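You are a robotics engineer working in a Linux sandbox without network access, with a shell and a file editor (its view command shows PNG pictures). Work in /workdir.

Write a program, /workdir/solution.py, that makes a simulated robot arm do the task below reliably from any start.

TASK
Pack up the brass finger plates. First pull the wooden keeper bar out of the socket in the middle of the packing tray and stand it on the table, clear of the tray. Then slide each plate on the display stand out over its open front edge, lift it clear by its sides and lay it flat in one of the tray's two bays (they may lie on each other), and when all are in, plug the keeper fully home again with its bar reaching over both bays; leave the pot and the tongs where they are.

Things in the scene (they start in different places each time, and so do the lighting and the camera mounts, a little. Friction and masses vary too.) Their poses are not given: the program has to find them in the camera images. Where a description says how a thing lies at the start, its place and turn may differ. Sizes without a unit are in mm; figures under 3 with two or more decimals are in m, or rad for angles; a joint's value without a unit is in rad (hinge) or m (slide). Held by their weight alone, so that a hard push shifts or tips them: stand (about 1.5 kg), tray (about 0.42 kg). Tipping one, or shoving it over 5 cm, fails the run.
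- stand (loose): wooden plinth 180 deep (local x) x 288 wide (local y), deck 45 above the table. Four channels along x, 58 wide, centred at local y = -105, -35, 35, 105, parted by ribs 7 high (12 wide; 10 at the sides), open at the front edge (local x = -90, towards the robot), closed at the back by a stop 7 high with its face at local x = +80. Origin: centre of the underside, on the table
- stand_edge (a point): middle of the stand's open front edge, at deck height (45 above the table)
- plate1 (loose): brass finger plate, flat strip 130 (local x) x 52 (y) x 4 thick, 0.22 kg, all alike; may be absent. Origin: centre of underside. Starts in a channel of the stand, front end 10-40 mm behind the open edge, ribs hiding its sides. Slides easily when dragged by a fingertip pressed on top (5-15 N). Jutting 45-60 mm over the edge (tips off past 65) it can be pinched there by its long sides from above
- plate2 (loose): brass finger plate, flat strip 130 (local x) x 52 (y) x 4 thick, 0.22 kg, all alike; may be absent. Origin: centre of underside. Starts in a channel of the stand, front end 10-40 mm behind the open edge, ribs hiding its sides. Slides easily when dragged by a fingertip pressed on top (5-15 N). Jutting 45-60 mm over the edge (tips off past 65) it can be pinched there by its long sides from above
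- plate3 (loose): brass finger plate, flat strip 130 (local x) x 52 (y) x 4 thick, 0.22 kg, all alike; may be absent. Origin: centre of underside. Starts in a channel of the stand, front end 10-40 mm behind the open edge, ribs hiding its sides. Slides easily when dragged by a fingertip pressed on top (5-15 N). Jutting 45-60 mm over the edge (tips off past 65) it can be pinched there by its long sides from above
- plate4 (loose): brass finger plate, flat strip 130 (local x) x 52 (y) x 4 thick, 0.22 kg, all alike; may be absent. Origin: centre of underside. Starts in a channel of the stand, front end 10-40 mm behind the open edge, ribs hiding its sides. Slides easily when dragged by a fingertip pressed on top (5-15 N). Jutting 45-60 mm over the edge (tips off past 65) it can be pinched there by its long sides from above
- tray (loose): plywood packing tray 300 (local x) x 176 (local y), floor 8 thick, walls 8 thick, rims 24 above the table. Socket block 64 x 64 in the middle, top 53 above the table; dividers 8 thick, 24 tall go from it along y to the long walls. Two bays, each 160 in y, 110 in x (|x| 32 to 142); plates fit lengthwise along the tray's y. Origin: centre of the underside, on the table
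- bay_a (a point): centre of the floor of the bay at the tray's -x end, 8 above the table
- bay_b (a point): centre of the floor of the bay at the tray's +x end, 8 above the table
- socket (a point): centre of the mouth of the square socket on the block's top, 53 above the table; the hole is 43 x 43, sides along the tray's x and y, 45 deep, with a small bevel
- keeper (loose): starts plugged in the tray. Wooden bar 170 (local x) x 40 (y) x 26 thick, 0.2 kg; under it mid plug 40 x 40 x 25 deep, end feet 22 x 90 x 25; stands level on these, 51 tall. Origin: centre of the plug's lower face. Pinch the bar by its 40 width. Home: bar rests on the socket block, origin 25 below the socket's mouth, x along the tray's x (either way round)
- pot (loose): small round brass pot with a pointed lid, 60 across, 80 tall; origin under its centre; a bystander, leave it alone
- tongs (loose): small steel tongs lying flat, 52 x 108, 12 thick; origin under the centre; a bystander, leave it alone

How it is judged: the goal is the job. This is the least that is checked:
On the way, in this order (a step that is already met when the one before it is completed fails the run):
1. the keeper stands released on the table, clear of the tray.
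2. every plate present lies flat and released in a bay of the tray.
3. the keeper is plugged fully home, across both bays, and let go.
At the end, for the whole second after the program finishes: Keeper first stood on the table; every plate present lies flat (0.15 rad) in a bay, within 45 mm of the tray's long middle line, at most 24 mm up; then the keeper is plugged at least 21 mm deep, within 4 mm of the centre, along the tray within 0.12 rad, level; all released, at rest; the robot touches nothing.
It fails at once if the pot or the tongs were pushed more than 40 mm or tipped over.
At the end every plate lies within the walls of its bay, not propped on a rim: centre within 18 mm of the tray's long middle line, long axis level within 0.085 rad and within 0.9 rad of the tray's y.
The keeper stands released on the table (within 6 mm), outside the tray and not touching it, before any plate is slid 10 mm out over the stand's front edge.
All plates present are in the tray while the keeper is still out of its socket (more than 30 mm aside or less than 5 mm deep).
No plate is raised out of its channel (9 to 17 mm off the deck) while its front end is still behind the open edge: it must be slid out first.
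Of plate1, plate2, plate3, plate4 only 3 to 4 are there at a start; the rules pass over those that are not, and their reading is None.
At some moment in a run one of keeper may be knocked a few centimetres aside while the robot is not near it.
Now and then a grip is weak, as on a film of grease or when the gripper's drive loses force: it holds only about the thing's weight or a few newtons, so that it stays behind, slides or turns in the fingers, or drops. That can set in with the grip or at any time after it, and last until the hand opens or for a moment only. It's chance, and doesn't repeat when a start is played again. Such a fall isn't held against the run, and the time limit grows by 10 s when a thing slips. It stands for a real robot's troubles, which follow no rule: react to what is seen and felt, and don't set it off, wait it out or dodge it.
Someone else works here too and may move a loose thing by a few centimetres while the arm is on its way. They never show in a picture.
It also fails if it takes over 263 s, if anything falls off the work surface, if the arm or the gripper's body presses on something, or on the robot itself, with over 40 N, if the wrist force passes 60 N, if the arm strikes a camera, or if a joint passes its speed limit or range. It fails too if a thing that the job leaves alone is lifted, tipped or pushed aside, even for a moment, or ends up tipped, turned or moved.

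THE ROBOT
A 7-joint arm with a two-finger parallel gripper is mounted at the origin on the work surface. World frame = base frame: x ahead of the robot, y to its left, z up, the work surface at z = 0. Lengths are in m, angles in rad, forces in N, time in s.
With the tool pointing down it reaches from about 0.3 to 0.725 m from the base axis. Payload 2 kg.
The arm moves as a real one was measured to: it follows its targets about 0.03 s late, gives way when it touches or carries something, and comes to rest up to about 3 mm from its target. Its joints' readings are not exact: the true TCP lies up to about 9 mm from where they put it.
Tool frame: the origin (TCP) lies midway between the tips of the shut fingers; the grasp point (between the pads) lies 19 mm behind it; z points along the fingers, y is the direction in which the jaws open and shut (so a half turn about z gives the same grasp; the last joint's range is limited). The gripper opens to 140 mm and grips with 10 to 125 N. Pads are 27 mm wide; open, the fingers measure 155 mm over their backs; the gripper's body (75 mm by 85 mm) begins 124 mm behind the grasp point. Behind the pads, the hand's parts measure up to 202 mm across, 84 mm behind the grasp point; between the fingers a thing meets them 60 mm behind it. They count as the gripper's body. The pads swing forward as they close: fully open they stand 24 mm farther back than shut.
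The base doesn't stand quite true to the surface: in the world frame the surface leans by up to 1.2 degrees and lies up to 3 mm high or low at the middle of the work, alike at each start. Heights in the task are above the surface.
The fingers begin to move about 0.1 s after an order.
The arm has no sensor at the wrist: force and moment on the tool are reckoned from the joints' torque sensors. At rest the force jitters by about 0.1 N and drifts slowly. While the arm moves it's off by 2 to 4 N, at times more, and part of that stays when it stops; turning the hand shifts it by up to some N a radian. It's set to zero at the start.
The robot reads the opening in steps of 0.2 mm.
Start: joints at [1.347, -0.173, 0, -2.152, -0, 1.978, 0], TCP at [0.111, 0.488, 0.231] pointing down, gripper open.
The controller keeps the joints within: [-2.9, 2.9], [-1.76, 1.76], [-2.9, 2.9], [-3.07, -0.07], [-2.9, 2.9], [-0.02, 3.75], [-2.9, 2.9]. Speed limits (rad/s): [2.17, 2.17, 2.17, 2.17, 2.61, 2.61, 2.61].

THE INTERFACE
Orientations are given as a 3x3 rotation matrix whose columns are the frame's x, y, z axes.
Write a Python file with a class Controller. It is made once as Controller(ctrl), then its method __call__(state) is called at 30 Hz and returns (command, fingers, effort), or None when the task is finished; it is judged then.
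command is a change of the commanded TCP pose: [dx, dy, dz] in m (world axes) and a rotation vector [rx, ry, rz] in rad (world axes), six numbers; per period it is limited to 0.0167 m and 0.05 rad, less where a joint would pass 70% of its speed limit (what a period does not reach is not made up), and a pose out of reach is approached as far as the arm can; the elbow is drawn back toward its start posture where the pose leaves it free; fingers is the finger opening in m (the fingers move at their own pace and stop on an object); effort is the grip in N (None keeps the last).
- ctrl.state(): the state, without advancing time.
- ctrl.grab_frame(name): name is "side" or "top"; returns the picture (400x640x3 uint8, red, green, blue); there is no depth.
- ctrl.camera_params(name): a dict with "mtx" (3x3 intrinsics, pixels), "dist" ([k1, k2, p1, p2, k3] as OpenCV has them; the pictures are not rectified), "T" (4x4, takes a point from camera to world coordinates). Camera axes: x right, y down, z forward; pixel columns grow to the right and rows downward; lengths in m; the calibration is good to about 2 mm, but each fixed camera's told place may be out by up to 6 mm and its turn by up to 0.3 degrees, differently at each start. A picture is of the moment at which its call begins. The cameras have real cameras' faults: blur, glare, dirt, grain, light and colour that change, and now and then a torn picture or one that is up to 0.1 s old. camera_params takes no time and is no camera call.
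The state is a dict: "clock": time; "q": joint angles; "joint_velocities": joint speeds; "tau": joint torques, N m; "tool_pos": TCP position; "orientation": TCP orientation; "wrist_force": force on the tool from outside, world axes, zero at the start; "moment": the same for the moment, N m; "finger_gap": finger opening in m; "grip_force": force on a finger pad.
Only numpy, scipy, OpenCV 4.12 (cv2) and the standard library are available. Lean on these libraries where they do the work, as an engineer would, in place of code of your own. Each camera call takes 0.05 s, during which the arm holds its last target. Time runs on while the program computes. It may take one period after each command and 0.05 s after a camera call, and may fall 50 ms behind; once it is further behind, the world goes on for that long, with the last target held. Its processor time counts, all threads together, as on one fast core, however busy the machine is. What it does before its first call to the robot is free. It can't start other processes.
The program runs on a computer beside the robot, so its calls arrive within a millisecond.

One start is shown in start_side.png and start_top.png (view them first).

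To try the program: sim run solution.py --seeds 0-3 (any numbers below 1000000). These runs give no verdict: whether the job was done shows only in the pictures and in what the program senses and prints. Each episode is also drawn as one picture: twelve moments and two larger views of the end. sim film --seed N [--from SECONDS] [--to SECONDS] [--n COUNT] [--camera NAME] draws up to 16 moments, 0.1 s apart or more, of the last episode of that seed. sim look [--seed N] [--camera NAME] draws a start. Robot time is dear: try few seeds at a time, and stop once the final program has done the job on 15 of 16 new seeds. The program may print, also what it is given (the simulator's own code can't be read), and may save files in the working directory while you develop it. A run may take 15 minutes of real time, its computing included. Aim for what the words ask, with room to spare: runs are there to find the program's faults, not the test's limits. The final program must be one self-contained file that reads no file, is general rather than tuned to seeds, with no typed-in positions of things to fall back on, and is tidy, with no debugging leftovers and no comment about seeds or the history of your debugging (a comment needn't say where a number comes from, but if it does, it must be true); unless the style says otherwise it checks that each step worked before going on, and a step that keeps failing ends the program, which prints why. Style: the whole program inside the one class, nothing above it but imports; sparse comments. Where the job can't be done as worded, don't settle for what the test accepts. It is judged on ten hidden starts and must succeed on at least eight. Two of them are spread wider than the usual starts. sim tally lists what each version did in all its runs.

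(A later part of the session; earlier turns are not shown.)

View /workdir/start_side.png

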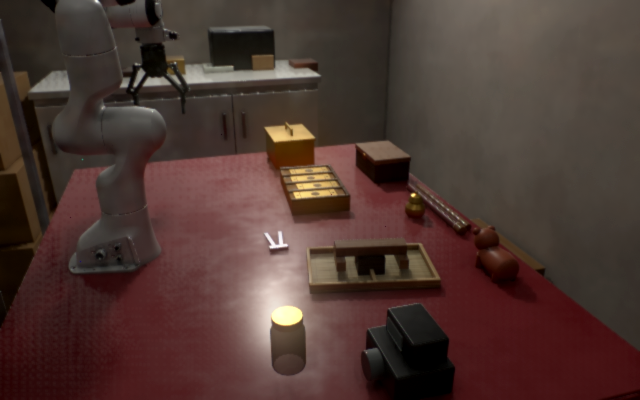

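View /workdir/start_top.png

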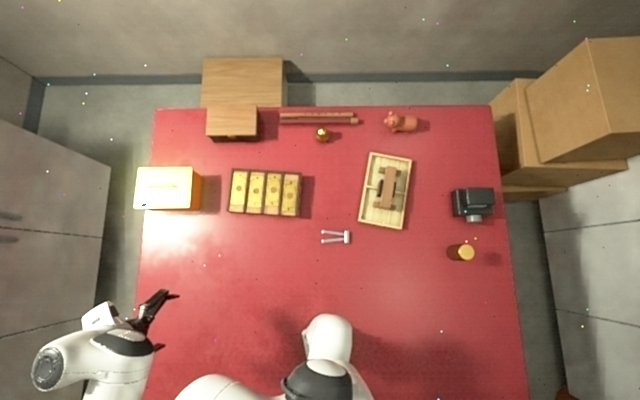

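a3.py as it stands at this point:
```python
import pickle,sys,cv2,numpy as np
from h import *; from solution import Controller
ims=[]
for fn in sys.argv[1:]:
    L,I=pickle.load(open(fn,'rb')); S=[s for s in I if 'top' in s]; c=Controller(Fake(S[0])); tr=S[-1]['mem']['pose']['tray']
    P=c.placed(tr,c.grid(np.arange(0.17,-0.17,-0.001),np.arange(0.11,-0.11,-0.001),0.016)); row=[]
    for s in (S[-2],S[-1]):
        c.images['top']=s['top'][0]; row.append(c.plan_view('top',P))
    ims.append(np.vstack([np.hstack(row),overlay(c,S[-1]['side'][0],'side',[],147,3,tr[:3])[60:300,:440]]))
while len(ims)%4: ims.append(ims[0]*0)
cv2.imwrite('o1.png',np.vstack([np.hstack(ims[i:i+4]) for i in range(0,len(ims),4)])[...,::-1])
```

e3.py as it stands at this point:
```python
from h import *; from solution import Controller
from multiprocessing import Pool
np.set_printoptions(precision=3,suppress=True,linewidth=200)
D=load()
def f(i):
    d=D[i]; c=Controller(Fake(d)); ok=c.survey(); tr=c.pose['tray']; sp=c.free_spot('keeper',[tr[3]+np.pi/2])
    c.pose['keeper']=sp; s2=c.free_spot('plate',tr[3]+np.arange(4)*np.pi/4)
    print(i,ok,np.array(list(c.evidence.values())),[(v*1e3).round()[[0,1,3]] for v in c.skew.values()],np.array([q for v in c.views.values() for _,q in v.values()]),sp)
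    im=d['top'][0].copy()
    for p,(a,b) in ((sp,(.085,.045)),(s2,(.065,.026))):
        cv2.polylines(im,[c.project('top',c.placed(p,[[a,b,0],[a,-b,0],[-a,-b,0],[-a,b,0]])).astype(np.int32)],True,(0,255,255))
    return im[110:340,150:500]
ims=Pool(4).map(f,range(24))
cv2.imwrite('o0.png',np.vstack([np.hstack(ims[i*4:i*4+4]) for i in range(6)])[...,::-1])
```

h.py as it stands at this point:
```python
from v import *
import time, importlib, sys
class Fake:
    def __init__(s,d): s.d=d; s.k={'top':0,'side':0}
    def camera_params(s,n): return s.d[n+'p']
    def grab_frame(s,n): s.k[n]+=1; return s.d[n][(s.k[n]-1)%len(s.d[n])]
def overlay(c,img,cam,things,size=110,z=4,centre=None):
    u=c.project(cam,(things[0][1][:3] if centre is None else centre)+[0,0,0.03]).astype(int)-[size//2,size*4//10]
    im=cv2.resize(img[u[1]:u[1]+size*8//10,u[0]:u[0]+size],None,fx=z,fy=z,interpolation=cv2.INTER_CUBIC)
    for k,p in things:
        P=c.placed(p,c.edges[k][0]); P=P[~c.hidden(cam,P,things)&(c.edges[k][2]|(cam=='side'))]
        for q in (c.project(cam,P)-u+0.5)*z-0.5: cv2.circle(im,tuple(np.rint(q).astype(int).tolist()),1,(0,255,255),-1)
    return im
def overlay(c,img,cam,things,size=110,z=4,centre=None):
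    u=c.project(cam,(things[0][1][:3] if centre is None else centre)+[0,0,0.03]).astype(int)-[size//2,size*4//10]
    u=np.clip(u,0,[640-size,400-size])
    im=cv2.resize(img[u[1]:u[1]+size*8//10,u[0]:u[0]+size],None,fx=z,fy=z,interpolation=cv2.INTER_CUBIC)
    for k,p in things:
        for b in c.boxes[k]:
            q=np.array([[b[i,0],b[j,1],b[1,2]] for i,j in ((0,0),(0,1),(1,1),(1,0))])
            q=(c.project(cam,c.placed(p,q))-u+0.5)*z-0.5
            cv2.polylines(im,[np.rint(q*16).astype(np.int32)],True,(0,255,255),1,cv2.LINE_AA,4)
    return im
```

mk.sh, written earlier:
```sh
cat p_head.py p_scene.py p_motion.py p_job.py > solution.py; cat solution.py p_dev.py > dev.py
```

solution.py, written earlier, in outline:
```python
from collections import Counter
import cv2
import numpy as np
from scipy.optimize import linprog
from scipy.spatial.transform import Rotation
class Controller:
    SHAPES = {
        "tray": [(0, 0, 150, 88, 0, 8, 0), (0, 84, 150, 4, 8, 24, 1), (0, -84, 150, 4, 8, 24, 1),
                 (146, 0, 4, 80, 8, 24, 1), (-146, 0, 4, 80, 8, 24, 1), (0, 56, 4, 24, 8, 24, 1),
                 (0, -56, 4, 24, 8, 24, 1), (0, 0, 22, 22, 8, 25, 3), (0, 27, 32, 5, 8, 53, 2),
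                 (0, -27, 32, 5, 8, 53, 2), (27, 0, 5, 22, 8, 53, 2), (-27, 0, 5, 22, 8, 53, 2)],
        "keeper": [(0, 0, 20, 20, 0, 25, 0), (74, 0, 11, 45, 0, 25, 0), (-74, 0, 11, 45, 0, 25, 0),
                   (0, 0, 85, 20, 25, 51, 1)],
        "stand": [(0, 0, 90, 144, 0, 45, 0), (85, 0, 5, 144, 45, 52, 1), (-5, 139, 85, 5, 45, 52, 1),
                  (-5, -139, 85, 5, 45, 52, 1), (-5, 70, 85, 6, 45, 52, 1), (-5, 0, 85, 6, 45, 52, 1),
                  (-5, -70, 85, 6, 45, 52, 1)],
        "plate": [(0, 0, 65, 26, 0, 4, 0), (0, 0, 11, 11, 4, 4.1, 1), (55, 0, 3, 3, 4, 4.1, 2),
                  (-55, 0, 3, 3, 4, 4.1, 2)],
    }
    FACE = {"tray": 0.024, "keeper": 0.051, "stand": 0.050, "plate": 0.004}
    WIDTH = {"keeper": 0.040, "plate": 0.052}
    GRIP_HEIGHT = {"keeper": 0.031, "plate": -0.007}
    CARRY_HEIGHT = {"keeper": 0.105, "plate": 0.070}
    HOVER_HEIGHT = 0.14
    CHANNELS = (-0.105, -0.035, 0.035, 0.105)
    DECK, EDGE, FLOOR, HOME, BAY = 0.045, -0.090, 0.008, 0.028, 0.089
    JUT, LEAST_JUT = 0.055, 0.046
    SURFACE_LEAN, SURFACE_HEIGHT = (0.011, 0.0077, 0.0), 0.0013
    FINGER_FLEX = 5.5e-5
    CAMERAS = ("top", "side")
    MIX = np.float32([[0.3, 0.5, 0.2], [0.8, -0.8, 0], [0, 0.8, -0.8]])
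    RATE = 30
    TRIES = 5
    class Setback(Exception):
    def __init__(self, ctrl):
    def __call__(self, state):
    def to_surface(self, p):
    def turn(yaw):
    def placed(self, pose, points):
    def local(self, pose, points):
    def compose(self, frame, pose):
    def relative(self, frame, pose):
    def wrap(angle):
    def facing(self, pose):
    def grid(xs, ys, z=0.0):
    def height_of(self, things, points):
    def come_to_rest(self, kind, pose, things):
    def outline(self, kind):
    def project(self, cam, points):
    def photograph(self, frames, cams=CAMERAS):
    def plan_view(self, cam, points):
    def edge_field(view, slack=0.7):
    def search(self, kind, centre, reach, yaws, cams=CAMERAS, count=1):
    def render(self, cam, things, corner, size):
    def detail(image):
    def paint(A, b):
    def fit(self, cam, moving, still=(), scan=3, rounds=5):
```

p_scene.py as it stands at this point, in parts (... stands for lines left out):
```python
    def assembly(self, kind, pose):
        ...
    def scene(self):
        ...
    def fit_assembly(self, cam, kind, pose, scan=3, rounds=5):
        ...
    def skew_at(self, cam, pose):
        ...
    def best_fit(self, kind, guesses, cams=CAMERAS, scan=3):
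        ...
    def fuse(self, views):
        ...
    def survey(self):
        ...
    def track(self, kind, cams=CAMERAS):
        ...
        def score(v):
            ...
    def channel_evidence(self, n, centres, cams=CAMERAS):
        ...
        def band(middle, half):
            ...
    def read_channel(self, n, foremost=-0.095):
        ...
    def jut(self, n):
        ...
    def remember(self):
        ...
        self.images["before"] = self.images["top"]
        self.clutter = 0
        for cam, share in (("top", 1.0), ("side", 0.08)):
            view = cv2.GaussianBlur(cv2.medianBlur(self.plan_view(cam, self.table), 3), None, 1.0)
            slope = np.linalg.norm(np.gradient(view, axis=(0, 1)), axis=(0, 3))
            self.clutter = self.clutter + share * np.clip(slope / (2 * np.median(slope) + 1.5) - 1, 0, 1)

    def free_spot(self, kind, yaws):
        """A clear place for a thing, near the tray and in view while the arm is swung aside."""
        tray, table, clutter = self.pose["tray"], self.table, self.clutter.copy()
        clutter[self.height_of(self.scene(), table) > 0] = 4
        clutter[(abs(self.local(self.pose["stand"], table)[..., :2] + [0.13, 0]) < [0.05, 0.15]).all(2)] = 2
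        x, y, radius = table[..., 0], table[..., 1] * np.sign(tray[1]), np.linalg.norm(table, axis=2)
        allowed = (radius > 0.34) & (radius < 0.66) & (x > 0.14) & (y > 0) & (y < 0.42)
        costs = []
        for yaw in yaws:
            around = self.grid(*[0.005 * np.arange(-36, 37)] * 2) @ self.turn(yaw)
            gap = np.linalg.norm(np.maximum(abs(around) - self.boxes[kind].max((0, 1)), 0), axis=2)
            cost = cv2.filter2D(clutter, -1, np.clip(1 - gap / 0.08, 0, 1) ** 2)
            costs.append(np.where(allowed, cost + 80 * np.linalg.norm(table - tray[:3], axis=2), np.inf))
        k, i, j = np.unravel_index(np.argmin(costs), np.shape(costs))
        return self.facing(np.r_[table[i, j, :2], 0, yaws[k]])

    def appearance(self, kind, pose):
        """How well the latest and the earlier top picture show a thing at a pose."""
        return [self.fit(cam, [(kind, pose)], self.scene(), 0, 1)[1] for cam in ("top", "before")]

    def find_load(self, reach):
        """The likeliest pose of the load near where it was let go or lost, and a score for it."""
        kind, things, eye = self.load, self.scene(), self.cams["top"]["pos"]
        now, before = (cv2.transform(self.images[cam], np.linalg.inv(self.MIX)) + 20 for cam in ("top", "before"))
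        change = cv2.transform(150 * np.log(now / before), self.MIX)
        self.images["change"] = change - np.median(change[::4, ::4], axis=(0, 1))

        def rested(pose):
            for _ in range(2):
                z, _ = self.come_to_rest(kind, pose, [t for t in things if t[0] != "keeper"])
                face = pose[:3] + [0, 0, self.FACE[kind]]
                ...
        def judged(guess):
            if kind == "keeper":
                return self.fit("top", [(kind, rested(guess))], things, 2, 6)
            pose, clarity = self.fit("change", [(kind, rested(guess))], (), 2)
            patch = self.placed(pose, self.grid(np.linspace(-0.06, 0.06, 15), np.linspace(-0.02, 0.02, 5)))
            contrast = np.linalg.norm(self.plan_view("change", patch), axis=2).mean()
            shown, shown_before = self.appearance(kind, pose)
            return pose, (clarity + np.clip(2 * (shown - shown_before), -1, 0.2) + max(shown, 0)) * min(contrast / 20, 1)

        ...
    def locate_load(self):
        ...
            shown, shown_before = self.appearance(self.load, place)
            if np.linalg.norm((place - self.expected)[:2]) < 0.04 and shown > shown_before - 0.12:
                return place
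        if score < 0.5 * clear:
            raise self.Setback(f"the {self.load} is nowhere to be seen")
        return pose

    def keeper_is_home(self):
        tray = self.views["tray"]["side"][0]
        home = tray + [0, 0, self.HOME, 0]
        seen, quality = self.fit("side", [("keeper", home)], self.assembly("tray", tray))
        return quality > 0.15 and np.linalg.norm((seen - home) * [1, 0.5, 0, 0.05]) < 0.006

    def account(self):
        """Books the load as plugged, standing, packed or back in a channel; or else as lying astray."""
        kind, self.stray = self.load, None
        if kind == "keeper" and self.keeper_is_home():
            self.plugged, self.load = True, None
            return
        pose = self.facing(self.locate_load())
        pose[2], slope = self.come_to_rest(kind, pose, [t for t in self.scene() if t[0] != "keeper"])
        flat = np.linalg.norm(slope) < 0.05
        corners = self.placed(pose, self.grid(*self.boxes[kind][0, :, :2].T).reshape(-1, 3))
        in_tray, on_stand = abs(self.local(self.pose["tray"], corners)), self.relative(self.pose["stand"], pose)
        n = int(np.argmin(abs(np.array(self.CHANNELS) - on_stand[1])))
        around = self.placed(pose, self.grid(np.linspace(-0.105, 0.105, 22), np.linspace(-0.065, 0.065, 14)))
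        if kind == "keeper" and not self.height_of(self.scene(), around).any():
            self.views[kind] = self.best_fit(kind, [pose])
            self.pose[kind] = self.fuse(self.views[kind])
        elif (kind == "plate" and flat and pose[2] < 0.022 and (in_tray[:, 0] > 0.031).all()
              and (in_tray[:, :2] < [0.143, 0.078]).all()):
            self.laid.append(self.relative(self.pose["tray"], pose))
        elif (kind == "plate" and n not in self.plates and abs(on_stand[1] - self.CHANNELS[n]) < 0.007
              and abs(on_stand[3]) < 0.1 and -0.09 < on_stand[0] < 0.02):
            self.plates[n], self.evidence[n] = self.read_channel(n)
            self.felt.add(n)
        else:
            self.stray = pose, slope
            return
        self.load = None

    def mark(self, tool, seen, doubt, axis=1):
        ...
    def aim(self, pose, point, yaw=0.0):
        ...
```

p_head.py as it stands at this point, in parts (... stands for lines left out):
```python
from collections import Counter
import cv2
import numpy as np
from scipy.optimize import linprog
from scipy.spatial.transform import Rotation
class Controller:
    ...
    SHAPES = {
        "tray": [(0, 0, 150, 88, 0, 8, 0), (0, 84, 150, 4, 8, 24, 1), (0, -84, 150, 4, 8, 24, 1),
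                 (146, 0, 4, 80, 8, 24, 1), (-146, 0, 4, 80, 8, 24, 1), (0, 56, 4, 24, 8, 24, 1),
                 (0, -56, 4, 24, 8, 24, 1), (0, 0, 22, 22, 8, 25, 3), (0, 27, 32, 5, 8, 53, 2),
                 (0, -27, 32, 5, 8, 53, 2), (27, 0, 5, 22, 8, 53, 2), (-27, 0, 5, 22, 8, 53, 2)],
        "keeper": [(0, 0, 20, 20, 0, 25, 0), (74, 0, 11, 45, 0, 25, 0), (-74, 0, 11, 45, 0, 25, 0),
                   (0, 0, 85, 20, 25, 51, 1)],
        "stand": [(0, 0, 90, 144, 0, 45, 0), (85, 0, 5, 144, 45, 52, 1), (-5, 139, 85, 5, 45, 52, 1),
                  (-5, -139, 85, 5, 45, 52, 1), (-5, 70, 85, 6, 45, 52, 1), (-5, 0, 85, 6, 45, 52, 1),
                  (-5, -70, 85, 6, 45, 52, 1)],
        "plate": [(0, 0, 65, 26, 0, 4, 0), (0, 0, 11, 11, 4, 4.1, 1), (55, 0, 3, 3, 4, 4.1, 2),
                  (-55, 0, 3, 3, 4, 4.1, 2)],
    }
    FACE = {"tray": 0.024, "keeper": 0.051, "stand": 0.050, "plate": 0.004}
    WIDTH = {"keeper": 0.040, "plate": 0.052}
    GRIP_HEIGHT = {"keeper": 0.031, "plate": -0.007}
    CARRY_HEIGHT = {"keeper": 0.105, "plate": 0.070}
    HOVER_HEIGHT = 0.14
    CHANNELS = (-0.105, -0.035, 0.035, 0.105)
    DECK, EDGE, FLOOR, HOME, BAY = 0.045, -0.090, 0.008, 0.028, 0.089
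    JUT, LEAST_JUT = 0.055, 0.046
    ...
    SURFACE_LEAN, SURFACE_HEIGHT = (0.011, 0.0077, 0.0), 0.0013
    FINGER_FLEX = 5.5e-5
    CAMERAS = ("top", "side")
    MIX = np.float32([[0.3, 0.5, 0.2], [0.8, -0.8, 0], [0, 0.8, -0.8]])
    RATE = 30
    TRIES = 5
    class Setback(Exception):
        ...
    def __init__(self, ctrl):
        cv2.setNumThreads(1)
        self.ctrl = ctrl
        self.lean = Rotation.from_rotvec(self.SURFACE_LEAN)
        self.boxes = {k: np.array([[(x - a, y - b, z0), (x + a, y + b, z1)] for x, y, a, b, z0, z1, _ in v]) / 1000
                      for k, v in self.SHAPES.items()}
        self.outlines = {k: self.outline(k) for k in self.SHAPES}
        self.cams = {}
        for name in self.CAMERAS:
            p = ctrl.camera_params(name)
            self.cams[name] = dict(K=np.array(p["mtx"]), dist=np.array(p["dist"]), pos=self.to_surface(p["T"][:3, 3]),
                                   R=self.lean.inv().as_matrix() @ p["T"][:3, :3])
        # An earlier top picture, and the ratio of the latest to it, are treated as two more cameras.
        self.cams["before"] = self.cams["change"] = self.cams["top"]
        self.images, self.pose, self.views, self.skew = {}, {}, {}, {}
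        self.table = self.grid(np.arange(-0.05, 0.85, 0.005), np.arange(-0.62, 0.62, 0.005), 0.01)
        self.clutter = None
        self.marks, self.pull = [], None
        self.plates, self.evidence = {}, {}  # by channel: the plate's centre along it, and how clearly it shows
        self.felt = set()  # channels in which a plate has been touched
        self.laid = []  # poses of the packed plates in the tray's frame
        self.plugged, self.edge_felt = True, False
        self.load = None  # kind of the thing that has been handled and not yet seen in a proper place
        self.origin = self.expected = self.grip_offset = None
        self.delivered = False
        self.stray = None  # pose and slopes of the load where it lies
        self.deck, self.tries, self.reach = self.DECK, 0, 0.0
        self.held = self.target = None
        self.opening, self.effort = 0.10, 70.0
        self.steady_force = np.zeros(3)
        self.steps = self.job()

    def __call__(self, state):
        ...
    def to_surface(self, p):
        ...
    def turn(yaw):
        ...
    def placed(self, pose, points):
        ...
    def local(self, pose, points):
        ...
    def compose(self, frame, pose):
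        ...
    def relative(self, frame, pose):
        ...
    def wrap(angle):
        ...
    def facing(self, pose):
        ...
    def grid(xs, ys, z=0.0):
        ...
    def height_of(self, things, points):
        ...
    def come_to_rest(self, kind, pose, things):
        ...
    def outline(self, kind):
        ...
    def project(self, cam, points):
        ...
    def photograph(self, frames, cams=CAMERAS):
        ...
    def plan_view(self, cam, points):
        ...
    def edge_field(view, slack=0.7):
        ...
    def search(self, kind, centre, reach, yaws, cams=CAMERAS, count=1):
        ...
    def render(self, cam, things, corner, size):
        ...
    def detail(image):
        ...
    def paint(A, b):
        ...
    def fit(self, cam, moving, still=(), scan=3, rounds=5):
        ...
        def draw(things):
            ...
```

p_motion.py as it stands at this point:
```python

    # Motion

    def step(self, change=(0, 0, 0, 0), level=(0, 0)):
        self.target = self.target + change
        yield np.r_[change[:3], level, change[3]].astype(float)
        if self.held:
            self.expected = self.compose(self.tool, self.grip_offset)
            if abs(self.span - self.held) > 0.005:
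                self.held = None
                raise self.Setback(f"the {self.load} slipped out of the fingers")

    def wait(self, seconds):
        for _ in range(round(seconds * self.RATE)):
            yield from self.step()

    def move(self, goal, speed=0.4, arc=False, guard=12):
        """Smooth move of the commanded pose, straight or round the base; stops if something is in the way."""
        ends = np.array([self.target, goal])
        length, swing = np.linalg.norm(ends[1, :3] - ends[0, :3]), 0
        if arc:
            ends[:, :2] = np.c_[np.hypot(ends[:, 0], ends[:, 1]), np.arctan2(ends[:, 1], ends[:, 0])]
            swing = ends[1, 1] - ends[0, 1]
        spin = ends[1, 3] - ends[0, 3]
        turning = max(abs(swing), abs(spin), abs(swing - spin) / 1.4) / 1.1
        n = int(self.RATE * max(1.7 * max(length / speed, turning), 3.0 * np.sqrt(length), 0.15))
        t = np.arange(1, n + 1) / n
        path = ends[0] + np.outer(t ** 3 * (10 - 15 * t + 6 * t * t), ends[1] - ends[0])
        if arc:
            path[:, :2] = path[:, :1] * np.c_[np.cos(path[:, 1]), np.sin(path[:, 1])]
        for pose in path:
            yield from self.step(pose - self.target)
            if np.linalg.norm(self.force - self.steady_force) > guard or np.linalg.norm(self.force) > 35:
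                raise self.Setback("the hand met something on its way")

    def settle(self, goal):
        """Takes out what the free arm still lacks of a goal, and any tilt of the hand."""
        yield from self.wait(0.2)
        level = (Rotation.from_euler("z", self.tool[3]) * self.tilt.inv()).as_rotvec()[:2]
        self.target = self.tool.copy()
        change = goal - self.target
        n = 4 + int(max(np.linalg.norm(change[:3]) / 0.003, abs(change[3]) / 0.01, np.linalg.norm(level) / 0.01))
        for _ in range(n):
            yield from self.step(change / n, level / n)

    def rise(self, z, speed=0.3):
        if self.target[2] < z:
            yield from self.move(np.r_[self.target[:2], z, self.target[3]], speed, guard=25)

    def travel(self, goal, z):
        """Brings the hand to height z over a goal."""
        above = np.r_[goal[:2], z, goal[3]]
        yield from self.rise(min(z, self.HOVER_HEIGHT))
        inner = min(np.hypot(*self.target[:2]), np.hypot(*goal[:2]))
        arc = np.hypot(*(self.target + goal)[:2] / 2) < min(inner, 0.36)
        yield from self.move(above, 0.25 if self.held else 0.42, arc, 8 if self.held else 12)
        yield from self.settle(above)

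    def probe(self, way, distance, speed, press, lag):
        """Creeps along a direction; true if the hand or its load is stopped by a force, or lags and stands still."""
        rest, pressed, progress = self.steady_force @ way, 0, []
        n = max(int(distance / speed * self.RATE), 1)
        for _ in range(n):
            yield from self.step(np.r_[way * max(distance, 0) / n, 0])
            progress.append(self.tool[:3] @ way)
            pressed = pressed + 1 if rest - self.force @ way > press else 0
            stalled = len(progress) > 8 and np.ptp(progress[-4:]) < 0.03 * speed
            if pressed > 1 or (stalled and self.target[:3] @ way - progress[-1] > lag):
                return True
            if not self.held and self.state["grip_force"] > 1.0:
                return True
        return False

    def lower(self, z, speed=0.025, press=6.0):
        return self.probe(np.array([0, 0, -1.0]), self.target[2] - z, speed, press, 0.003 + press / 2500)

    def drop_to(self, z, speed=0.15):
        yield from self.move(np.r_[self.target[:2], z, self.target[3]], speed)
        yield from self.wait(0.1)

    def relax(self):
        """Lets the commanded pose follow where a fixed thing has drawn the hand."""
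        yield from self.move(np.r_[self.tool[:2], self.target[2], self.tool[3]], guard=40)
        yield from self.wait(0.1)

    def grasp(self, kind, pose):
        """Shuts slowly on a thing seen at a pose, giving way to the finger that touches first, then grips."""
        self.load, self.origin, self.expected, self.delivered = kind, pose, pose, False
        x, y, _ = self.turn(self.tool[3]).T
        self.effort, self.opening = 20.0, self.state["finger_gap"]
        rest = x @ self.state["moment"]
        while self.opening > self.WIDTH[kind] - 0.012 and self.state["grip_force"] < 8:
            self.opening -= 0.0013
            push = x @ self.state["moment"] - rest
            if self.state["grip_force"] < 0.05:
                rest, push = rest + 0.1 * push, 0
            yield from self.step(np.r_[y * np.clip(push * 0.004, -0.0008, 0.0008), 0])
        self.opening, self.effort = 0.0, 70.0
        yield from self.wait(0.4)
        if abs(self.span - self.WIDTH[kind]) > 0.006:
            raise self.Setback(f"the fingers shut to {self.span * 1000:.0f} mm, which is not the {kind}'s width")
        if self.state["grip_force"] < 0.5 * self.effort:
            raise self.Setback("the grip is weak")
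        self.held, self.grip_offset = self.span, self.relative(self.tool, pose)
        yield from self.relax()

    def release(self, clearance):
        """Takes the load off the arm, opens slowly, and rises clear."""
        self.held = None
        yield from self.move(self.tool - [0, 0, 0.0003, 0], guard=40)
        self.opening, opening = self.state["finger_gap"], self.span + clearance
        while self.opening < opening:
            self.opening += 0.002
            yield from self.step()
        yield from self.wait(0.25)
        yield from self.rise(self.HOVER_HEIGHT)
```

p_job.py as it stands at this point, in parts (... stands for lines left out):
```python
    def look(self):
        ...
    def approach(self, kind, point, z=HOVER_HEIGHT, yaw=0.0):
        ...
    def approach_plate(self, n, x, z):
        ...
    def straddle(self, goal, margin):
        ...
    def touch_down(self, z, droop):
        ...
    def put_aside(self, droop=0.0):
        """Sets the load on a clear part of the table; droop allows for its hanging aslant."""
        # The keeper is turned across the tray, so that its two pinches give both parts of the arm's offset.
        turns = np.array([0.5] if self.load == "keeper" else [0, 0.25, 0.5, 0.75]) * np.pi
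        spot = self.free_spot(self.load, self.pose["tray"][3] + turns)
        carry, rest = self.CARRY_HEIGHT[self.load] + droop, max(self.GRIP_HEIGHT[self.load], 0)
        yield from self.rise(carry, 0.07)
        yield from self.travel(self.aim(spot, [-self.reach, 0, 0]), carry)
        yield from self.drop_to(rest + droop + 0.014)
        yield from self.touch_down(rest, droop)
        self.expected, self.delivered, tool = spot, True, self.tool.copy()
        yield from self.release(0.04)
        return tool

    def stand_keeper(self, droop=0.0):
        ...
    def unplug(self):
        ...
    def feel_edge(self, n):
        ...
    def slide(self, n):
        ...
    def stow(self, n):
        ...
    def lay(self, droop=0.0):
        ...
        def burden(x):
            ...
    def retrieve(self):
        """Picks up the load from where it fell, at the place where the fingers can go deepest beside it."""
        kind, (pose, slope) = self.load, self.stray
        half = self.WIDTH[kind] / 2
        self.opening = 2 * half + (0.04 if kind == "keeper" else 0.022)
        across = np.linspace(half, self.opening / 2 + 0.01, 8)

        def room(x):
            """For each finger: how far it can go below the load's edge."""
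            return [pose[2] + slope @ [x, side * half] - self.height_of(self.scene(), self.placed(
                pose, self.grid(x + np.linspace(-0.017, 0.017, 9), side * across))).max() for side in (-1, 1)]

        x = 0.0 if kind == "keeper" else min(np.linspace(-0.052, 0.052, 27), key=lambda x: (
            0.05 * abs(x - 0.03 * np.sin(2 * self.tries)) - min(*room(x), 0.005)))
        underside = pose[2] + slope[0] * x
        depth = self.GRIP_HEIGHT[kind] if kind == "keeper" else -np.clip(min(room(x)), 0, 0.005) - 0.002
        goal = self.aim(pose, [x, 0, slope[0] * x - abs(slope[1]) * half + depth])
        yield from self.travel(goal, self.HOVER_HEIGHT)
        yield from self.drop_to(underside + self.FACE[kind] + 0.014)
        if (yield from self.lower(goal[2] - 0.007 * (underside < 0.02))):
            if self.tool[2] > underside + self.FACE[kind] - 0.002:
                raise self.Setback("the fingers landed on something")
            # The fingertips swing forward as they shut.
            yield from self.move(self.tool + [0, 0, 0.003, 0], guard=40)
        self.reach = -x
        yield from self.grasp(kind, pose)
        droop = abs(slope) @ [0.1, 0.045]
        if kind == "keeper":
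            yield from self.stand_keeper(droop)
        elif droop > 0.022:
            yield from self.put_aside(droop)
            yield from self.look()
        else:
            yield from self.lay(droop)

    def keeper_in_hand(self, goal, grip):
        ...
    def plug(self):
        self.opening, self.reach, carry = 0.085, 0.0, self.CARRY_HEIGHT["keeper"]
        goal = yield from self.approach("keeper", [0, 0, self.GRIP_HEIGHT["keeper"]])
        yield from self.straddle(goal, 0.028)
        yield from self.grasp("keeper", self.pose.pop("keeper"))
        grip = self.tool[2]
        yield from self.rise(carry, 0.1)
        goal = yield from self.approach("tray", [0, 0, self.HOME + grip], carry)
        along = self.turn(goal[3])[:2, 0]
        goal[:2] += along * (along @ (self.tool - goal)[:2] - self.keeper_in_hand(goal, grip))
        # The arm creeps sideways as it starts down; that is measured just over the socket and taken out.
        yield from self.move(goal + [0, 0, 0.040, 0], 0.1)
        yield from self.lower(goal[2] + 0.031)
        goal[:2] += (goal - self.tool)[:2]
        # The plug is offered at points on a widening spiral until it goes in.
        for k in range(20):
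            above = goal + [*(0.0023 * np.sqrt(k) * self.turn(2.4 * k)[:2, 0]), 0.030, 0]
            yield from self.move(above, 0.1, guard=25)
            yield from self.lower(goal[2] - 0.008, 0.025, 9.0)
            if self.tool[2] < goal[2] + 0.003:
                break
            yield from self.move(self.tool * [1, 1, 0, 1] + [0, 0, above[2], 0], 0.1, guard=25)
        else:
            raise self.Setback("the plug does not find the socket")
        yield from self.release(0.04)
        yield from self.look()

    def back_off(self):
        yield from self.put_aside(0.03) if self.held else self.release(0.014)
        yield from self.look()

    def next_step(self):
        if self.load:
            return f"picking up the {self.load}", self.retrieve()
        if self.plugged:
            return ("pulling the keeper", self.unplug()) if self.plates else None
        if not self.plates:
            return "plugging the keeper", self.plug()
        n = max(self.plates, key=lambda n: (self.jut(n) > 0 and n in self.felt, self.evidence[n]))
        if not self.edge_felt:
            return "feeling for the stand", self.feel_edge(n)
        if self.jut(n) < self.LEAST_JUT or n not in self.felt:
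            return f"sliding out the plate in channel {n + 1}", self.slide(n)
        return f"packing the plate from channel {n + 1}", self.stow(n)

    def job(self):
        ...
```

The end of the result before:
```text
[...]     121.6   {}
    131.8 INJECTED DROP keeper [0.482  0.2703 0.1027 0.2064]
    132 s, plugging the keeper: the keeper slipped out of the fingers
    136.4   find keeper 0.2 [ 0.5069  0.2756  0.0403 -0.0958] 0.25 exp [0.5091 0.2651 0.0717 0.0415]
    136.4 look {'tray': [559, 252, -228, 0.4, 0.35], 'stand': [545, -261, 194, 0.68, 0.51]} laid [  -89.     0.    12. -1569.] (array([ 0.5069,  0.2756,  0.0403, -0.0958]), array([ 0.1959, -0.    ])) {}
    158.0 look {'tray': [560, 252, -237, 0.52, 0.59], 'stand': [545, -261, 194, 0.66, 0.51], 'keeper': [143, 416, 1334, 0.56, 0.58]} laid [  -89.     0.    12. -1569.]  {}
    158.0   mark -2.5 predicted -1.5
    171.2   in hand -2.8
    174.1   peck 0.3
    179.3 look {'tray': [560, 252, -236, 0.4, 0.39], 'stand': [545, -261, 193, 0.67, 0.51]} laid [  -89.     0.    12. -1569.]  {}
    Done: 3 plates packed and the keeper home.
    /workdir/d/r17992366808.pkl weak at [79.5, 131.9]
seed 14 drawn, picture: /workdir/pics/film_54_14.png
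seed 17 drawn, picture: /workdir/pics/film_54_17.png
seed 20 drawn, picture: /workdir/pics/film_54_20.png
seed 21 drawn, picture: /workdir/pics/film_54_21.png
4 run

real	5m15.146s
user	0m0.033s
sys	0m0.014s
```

```bash
cd /workdir; python3 a3.py d/r*.pkl; python3 - <<'E'
s=open('p_scene.py').read()
a=s.index("    def free_spot"); b=s.index("    def appearance")
s=s[:a]+'''    def free_spot(self, kind, yaws):
        """A clear place for a thing, near the tray, in view while the arm is swung aside, and with a clear way there."""
        tray, table = self.pose["tray"], self.table

        def within(pose, half):
            return (abs(self.local(pose, table)[..., :2]) < half).all(2)

        foreign = self.clutter * ~within(tray, [0.17, 0.11])
        if kind == "keeper" and self.origin is not None:
            foreign *= ~within(self.origin, [0.105, 0.065])
        taken = foreign + 4.0 * (self.height_of(self.scene(), table) > 0)
        taken += 2.0 * within(self.compose(self.pose["stand"], [-0.13, 0, 0, 0]), [0.05, 0.15])
        x, y, radius = table[..., 0], table[..., 1] * np.sign(tray[1]), np.linalg.norm(table, axis=2)
        allowed = (radius > 0.34) & (radius < 0.66) & (x > 0.14) & (y > 0) & (y < 0.42)
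        way = [((tray[:3] + t * (table - tray[:3]) - table[0, 0]) / 0.005).astype(int) for t in (0.4, 0.6, 0.8)]
        costs = []
        for yaw in yaws:
            around = self.grid(*[0.005 * np.arange(-36, 37)] * 2) @ self.turn(yaw)
            gap = np.linalg.norm(np.maximum(abs(around) - self.boxes[kind].max((0, 1)), 0), axis=2)
            there, passing = (cv2.filter2D(m, -1, np.clip(1 - gap / 0.08, 0, 1) ** 2) for m in (taken, foreign))
            cost = there + 0.5 * np.max([passing[w[..., 0], w[..., 1]] for w in way], axis=0)
            costs.append(np.where(allowed, cost + 80 * np.linalg.norm(table - tray[:3], axis=2), np.inf))
        k, i, j = np.unravel_index(np.argmin(costs), np.shape(costs))
        return self.facing(np.r_[table[i, j, :2], 0, yaws[k]])

'''+s[b:]
open('p_scene.py','w').write(s)
E
sh mk.sh; export OMP_NUM_THREADS=1 OPENBLAS_NUM_THREADS=1; python3 e3.py >/dev/null
```

View /workdir/o1.png

View /workdir/o0.png

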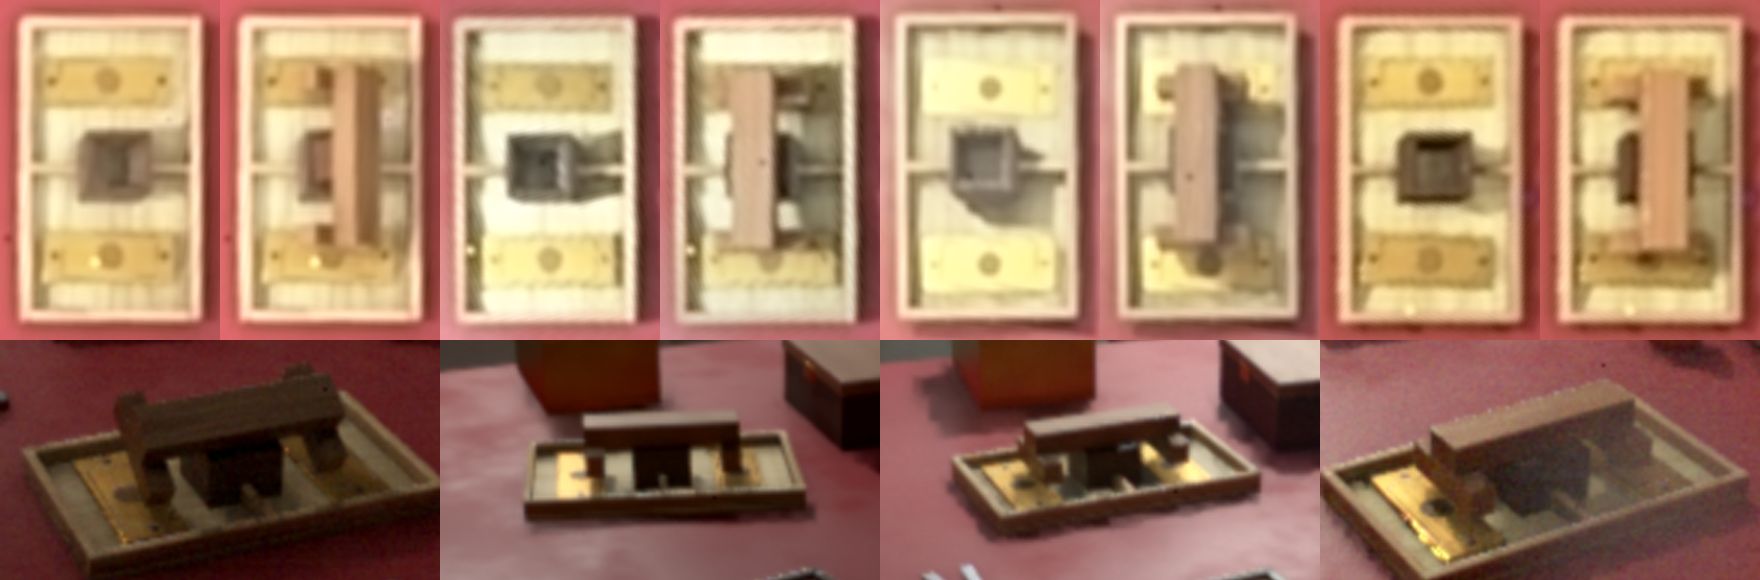

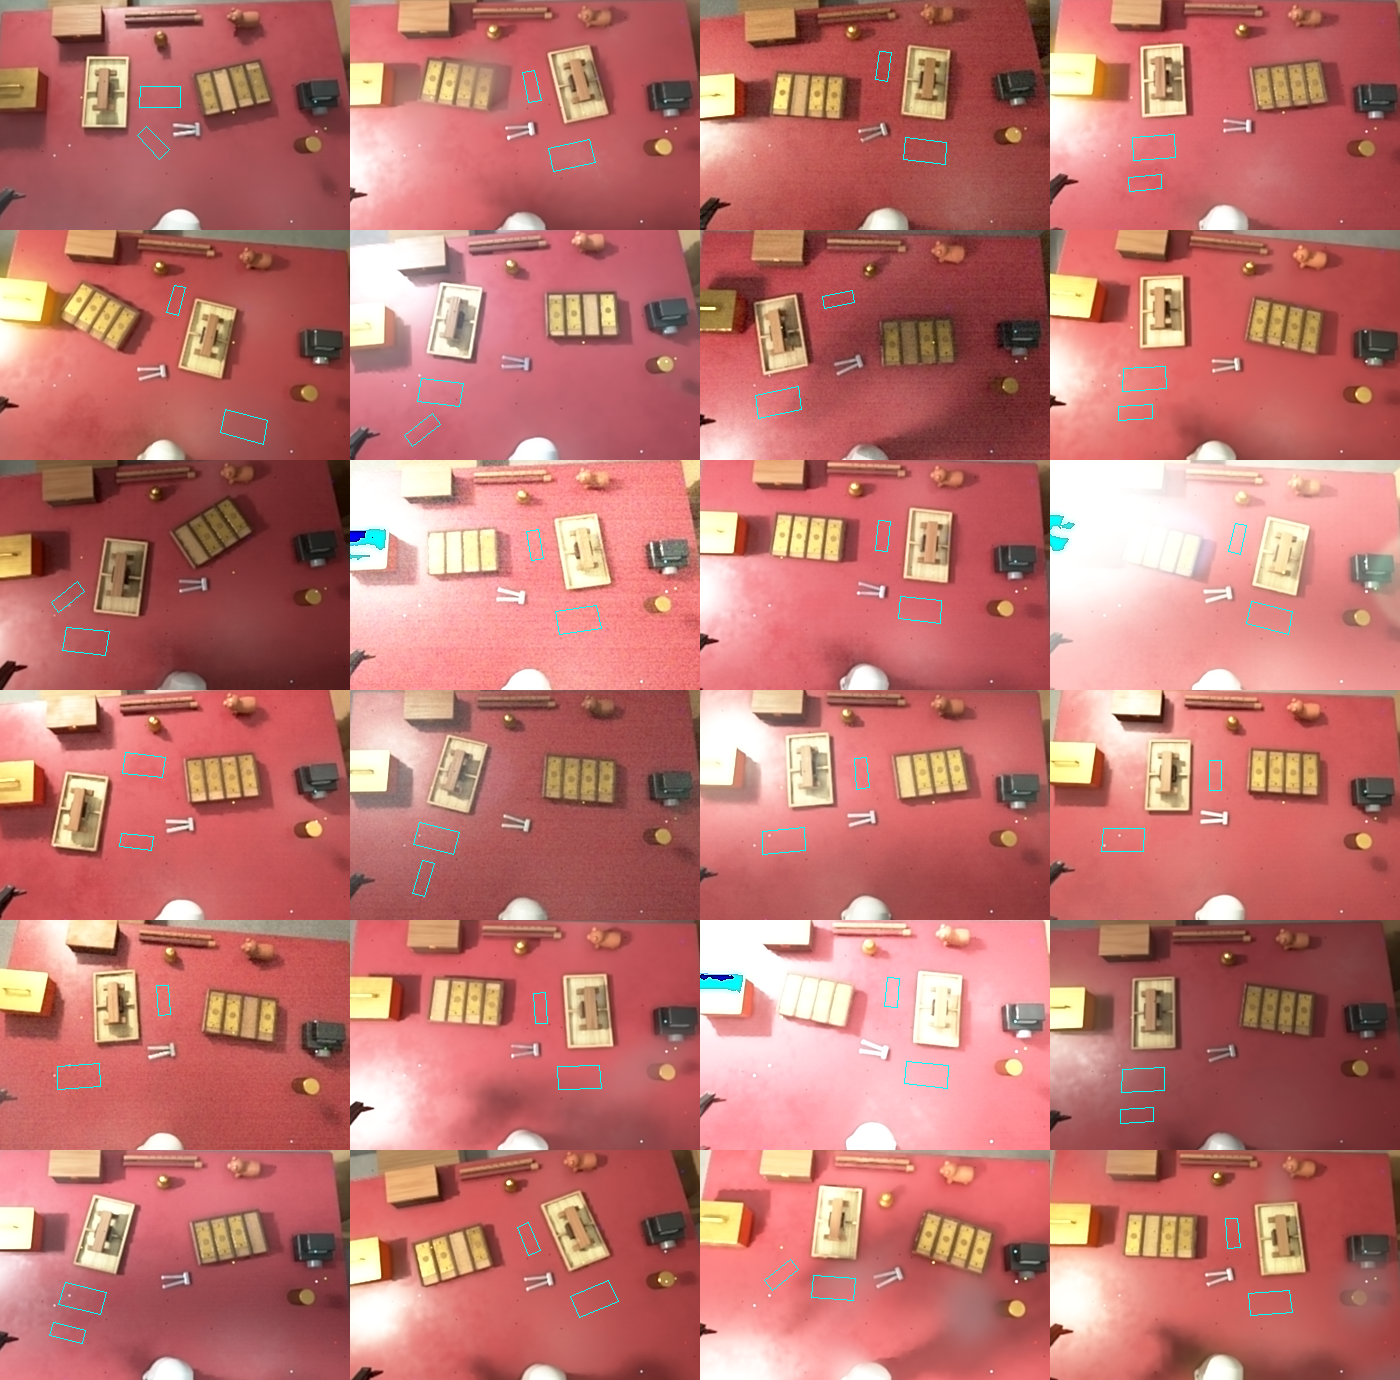

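```bash
cd /workdir; python3 - <<'E'
s=open('p_scene.py').read()
s=s.replace("(y > 0) & (y < 0.42)",'(y > 0.15 * (kind == "keeper")) & (y < 0.42)')
s=s.replace("taken = foreign + 4.0 * (self.height_of(self.scene(), table) > 0)","taken = foreign + 4.0 * ((self.height_of(self.scene(), table) > 0) | within(tray, [0.165, 0.10]))")
a=s.index("    def keeper_is_home"); b=s.index("    def account")
s=s[:a]+'''    def keeper_is_home(self):
        """The side camera must see the keeper in the socket, and the top camera must not see it beside it."""
        seen = {}
        for cam, (tray, _) in self.views["tray"].items():
            home = tray + [0, 0, self.HOME, 0]
            pose, quality = self.fit(cam, [("keeper", home)], self.assembly("tray", tray), 4)
            seen[cam] = self.relative(home, pose), quality
        (top, top_quality), (side, side_quality) = seen["top"], seen["side"]
        self.dbg = seen
        return (side_quality > 0.15 and np.linalg.norm(side * [1, 0.5, 0, 0.05]) < 0.006
                and (top_quality < 0.15 or abs(top[1]) < 0.007))

'''+s[b:]
s=s.replace('if kind == "keeper" and self.keeper_is_home():','if kind == "keeper" and self.seated is not False and self.keeper_is_home():')
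open('p_scene.py','w').write(s)
s=open('p_head.py').read()
s=s.replace("        self.load = None  #","        self.seated = None  # whether the keeper has been felt to be fully home; None if not felt\n        self.load = None  #")
open('p_head.py','w').write(s)
s=open('p_motion.py').read()
s=s.replace("""kind, pose, pose, False
""","""kind, pose, pose, False
        self.seated = None
""")
open('p_motion.py','w').write(s)
s=open('p_job.py').read()
s=s.replace('''            raise self.Setback("the plug does not find the socket")
        yield from self.release(0.04)
        yield from self.look()
''','''            raise self.Setback("the plug does not find the socket")
        if abs(self.tool[2] - goal[2]) < 0.002 and self.state["grip_force"] > 0.5 * self.effort:
            self.seated = True
        yield from self.release(0.04)
        yield from self.look()

    def press_home(self):
        """Presses on the bar with the fingertips and feels whether it is at its proper height."""
        self.opening = 0.0
        goal = yield from self.approach("tray", [0, 0, self.HOME + self.FACE["keeper"]])
        yield from self.drop_to(goal[2] + 0.04)
        yield from self.lower(goal[2] - 0.008)
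        yield from self.move(self.tool - [0, 0, 0.003, 0], guard=25)
        yield from self.wait(0.3)
        self.seated = bool(abs(self.tool[2] - goal[2]) < 0.0025)
        if not self.seated:
            self.load, self.plugged, self.delivered = "keeper", False, False
            self.origin = self.expected = self.pose["tray"] + [0, 0, self.HOME, 0]
        yield from self.look()
''')
s=s.replace('''            return ("pulling the keeper", self.unplug()) if self.plates else None
''','''            if self.plates:
                return "pulling the keeper", self.unplug()
            return None if self.seated else ("pressing the keeper home", self.press_home())
''')
s=s.replace('''        depth = self.GRIP_HEIGHT[kind] if kind == "keeper" else -np.clip(min(room(x)), 0, 0.005) - 0.002
''','''        if kind == "keeper":
            # Off the table it is pinched by bar and plug together, which rolls it upright.
            depth = max(self.GRIP_HEIGHT[kind] - underside, 0.006)
        else:
            depth = -np.clip(min(room(x)), 0, 0.005) - 0.002
''').replace("self.lower(goal[2] - 0.007 * (underside < 0.02))","self.lower(goal[2] - 0.007 * (goal[2] < 0.02))")
s=s.replace("        yield from self.touch_down(rest, droop)","        yield from self.touch_down(min(rest, 0.008), droop)")
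open('p_job.py','w').write(s)
E
sh mk.sh; cat > e10.py <<'E'
from h import *; from solution import Controller
np.set_printoptions(precision=1,suppress=True,linewidth=200)
for fn in sorted(glob.glob('old/r179923[56]*.pkl'))+sorted(glob.glob('d/r*.pkl')):
    L,I=pickle.load(open(fn,'rb'))
    for s in I:
        if 'top' in s and s['mem']['load']=='keeper' and np.linalg.norm((s['mem']['expected']-s['mem']['pose']['tray'])[:2])<0.1:
            c=Controller(Fake(s)); c.photograph(1); vars(c).update(s['mem']); c.track('tray'); r=c.keeper_is_home()
            print(fn,'%.0f'%s['t'],r,*[(p*1e3,round(float(q),2)) for p,q in c.dbg.values()])
E
export OMP_NUM_THREADS=1 OPENBLAS_NUM_THREADS=1; python3 e10.py; sed -i '/self.dbg/d' p_scene.py; sh mk.sh; mv d/r* old/
(cat dev.py; echo "SALT=1; PLAN=[('keeper',2,(2.3,3.3)),('plate',9,(3.6,5.0))]"; cat p_fault.py) > fault.py
time sim run fault.py --seeds 17,16 | grep -v look
```

```text
old/r17992351294.pkl 142 True (array([ 1.9, -2.9,  0. , -2.9]), 0.36) (array([  3.5,  -0.5,   0. , -15.8]), 0.55)
old/r17992351634.pkl 159 True (array([ -2.3,  -0.2,   0. , -16.2]), 0.34) (array([-0.3,  0.3,  0. , -5.2]), 0.54)
old/r17992351832.pkl 164 True (array([-0.7, -2.3,  0. , 11.5]), 0.42) (array([  0.2,   1.1,   0. , -15.1]), 0.46)
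old/r17992352088.pkl 173 True (array([-2.9, -2.5,  0. , 23. ]), 0.32) (array([-0.6, -0. ,  0. , -3. ]), 0.43)
old/r17992356755.pkl 189 True (array([-2. , -2.2,  0. , -4.1]), 0.35) (array([-0.1, -1.4,  0. ,  3. ]), 0.48)
old/r17992357086.pkl 202 True (array([ 0.5, -2.1,  0. , -0.4]), 0.39) (array([  0.2,  -0.3,   0. , -11.4]), 0.6)
old/r17992357212.pkl 210 True (array([-0.2,  1.1,  0. , -0.5]), 0.39) (array([ 3.2, -0.3,  0. , 16.8]), 0.53)
old/r17992357222.pkl 14 True (array([-0.2, -0.6,  0. ,  1.3]), 0.48) (array([0.3, 4.1, 0. , 6.1]), 0.58)
old/r17992357222.pkl 27 False (array([16.2, -5.1,  0. , 14.2]), -0.11) (array([-15.3,  -4.2,   0. , -21.2]), -0.15)
old/r17992357222.pkl 203 True (array([ 1. , -2. ,  0. , 11.5]), 0.34) (array([-0.2,  3.4,  0. ,  6.5]), 0.57)
old/r17992361547.pkl 169 True (array([ 0.9, -1.3,  0. , 25.5]), 0.4) (array([-1.1, -0.6,  0. , 27.2]), 0.52)
d/r17992366431.pkl 155 False (array([-12.9,  -9. ,   0. ,   2. ]), 0.13) (array([ -7. , -21.7,   0. ,   4.2]), 0.21)
d/r17992366808.pkl 136 False (array([10.8, 18.6,  0. , 22.8]), -0.07) (array([  7.2, -13.7,   0. ,  41.6]), -0.03)
d/r17992366808.pkl 179 True (array([-0.6,  1.6,  0. , -8.5]), 0.35) (array([-0. , -1.2,  0. ,  8.2]), 0.5)
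d/r17992367130.pkl 156 False (array([-12.4,  11.3,   0. , -29.5]), 0.32) (array([-8.6, 23. ,  0. ,  5.6]), 0.15)
d/r17992367130.pkl 203 True (array([-0.4,  0.3,  0. , -8.3]), 0.37) (array([ 0.3, -0.8,  0. , -1.7]), 0.42)
d/r17992367155.pkl 201 True (array([-2.4,  2.6,  0. , -5. ]), 0.46) (array([-2.3, -1. ,  0. ,  7.6]), 0.38)
seed 17: ran (232.18 s, 26.42 s of it while the program computed)
  peaks (forces smoothed over 0.04 s; joint_speed as a share of its limit): {'wrist_N': 12.09, 'joint_speed': 0.51}; upsets: ['keeper knocked at 20.2 s']
  printed:
    {('keeper', 2): 3.1237240582614367, ('plate', 9): 4.469041105731591}
    0.0 survey {'tray': array([ 0.5363, -0.2508,  0.    ,  0.0551]), 'stand': array([ 0.562 ,  0.2472,  0.    , -0.0527])} {0: (-10, 1.86), 1: (12, 1.8), 2: (2, 1.9), 3: (6, 0.48)}
    21.9   mark -9.9 predicted 0.0
    29.4   mark 7.7 predicted 1.0
    40.8   {0: (-79, 1.54), 3: (-23, 0.34)}
    69.7   {2: (-79, 1.61)}
    75 s, packing the plate from channel 3: the grip is weak
    79.0   find plate 0.2 [ 0.4856  0.2855  0.045  -0.0533] 0.20 exp [ 0.4848  0.2851  0.045  -0.0524]
    79.0   {2: (-79, 1.63)}
    111.1   {1: (-79, 1.46)}
    128.3   find plate 0.08 [ 0.4489 -0.2456  0.0121 -1.5424] 0.17 exp [ 0.4482 -0.2501  0.012   1.6269]
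    137.2   {}
    147.8 INJECTED DROP keeper [ 0.5158 -0.2556  0.1024 -0.071 ]
    148 s, plugging the keeper: the keeper slipped out of the fingers
    152.4   find keeper 0.2 [ 0.5386 -0.2613  0.0485  0.0447] 0.17 exp [ 0.5238 -0.2601  0.0713  0.0069]
    164 s, picking up the keeper: the fingers shut to 59 mm, which is not the keeper's width
    168.3   find keeper 0.2 [ 0.5384 -0.2615  0.0495  0.0494] 0.17 exp [ 0.5386 -0.2613  0.0485  0.0447]
    179 s, picking up the keeper: the fingers shut to 59 mm, which is not the keeper's width
    183.3   find keeper 0.2 [ 0.5385 -0.262   0.0495  0.0554] 0.17 exp [ 0.5386 -0.2613  0.0485  0.0447]
    193 s, picking up the keeper: the fingers shut to 54 mm, which is not the keeper's width
    198.3   find keeper 0.2 [ 0.5371 -0.2627  0.0495  0.0516] 0.17 exp [ 0.5386 -0.2613  0.0485  0.0447]
    208 s, picking up the keeper: the fingers shut to 59 mm, which is not the keeper's width
    213.2   find keeper 0.2 [ 0.5403 -0.2616  0.0495  0.0554] 0.16 exp [ 0.5386 -0.2613  0.0485  0.0447]
    223 s, picking up the keeper: the fingers shut to 59 mm, which is not the keeper's width
    228.2   find keeper 0.2 [ 0.539  -0.2625  0.0495  0.0561] 0.17 exp [ 0.5386 -0.2613  0.0494  0.0447]
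    Stopped: picking up the keeper keeps failing.
    /workdir/d/r17992372195.pkl weak at [148.0]
seed 16: ran (159.49 s, 13.74 s of it while the program computed)
  peaks (forces smoothed over 0.04 s; joint_speed as a share of its limit): {'wrist_N': 11.68, 'joint_speed': 0.5}
  printed:
    {('keeper', 2): 2.683543985017591, ('plate', 9): 4.830684531394914}
    0.0 survey {'tray': array([0.5521, 0.2426, 0.    , 0.174 ]), 'stand': array([ 0.5551, -0.2748,  0.    , -0.0646])} {0: (7, 2.38), 1: (4, 0.49), 2: (-8, 2.42), 3: (-5, 2.19)}
    10 s, pulling the keeper: the keeper slipped out of the fingers
    14.9   mark -1.1 predicted 0.0
    25.7 INJECTED DROP keeper [0.3132 0.3557 0.105  1.4007]
    26 s, pulling the keeper: the keeper slipped out of the fingers
    30.5   mark -0.7 predicted -1.1
    30.5   find keeper 0.2 [0.257  0.3818 0.     1.5659] 0.53 exp [0.2837 0.3701 0.0733 1.5475]
    37.7   mark 0.9 predicted 0.2
    49.2   {1: (-23, 0.45), 2: (-80, 1.96)}
    78.7   {0: (-80, 1.96), 1: (-23, 0.37)}
    98.8   find plate 0.08 [0.6317 0.259  0.008  1.768 ] 0.34 exp [0.6398 0.2585 0.008  1.7425]
    110.8   {1: (-23, 0.49), 3: (-79, 2.13)}
    128.1   find plate 0.08 [ 0.4646  0.2292  0.0121 -1.3951] 0.18 exp [0.4646 0.2282 0.012  1.7428]
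    136.7   {}
    148.1   in hand -4.3
    151.3   peck 0.5
    Done: 3 plates packed and the keeper home.
    /workdir/d/r17992371195.pkl weak at [10.2, 25.9]
seed 16 drawn, picture: /workdir/pics/film_56_16.png
seed 17 drawn, picture: /workdir/pics/film_56_17.png
2 run

real	6m7.529s
user	0m0.034s
sys	0m0.011s
```

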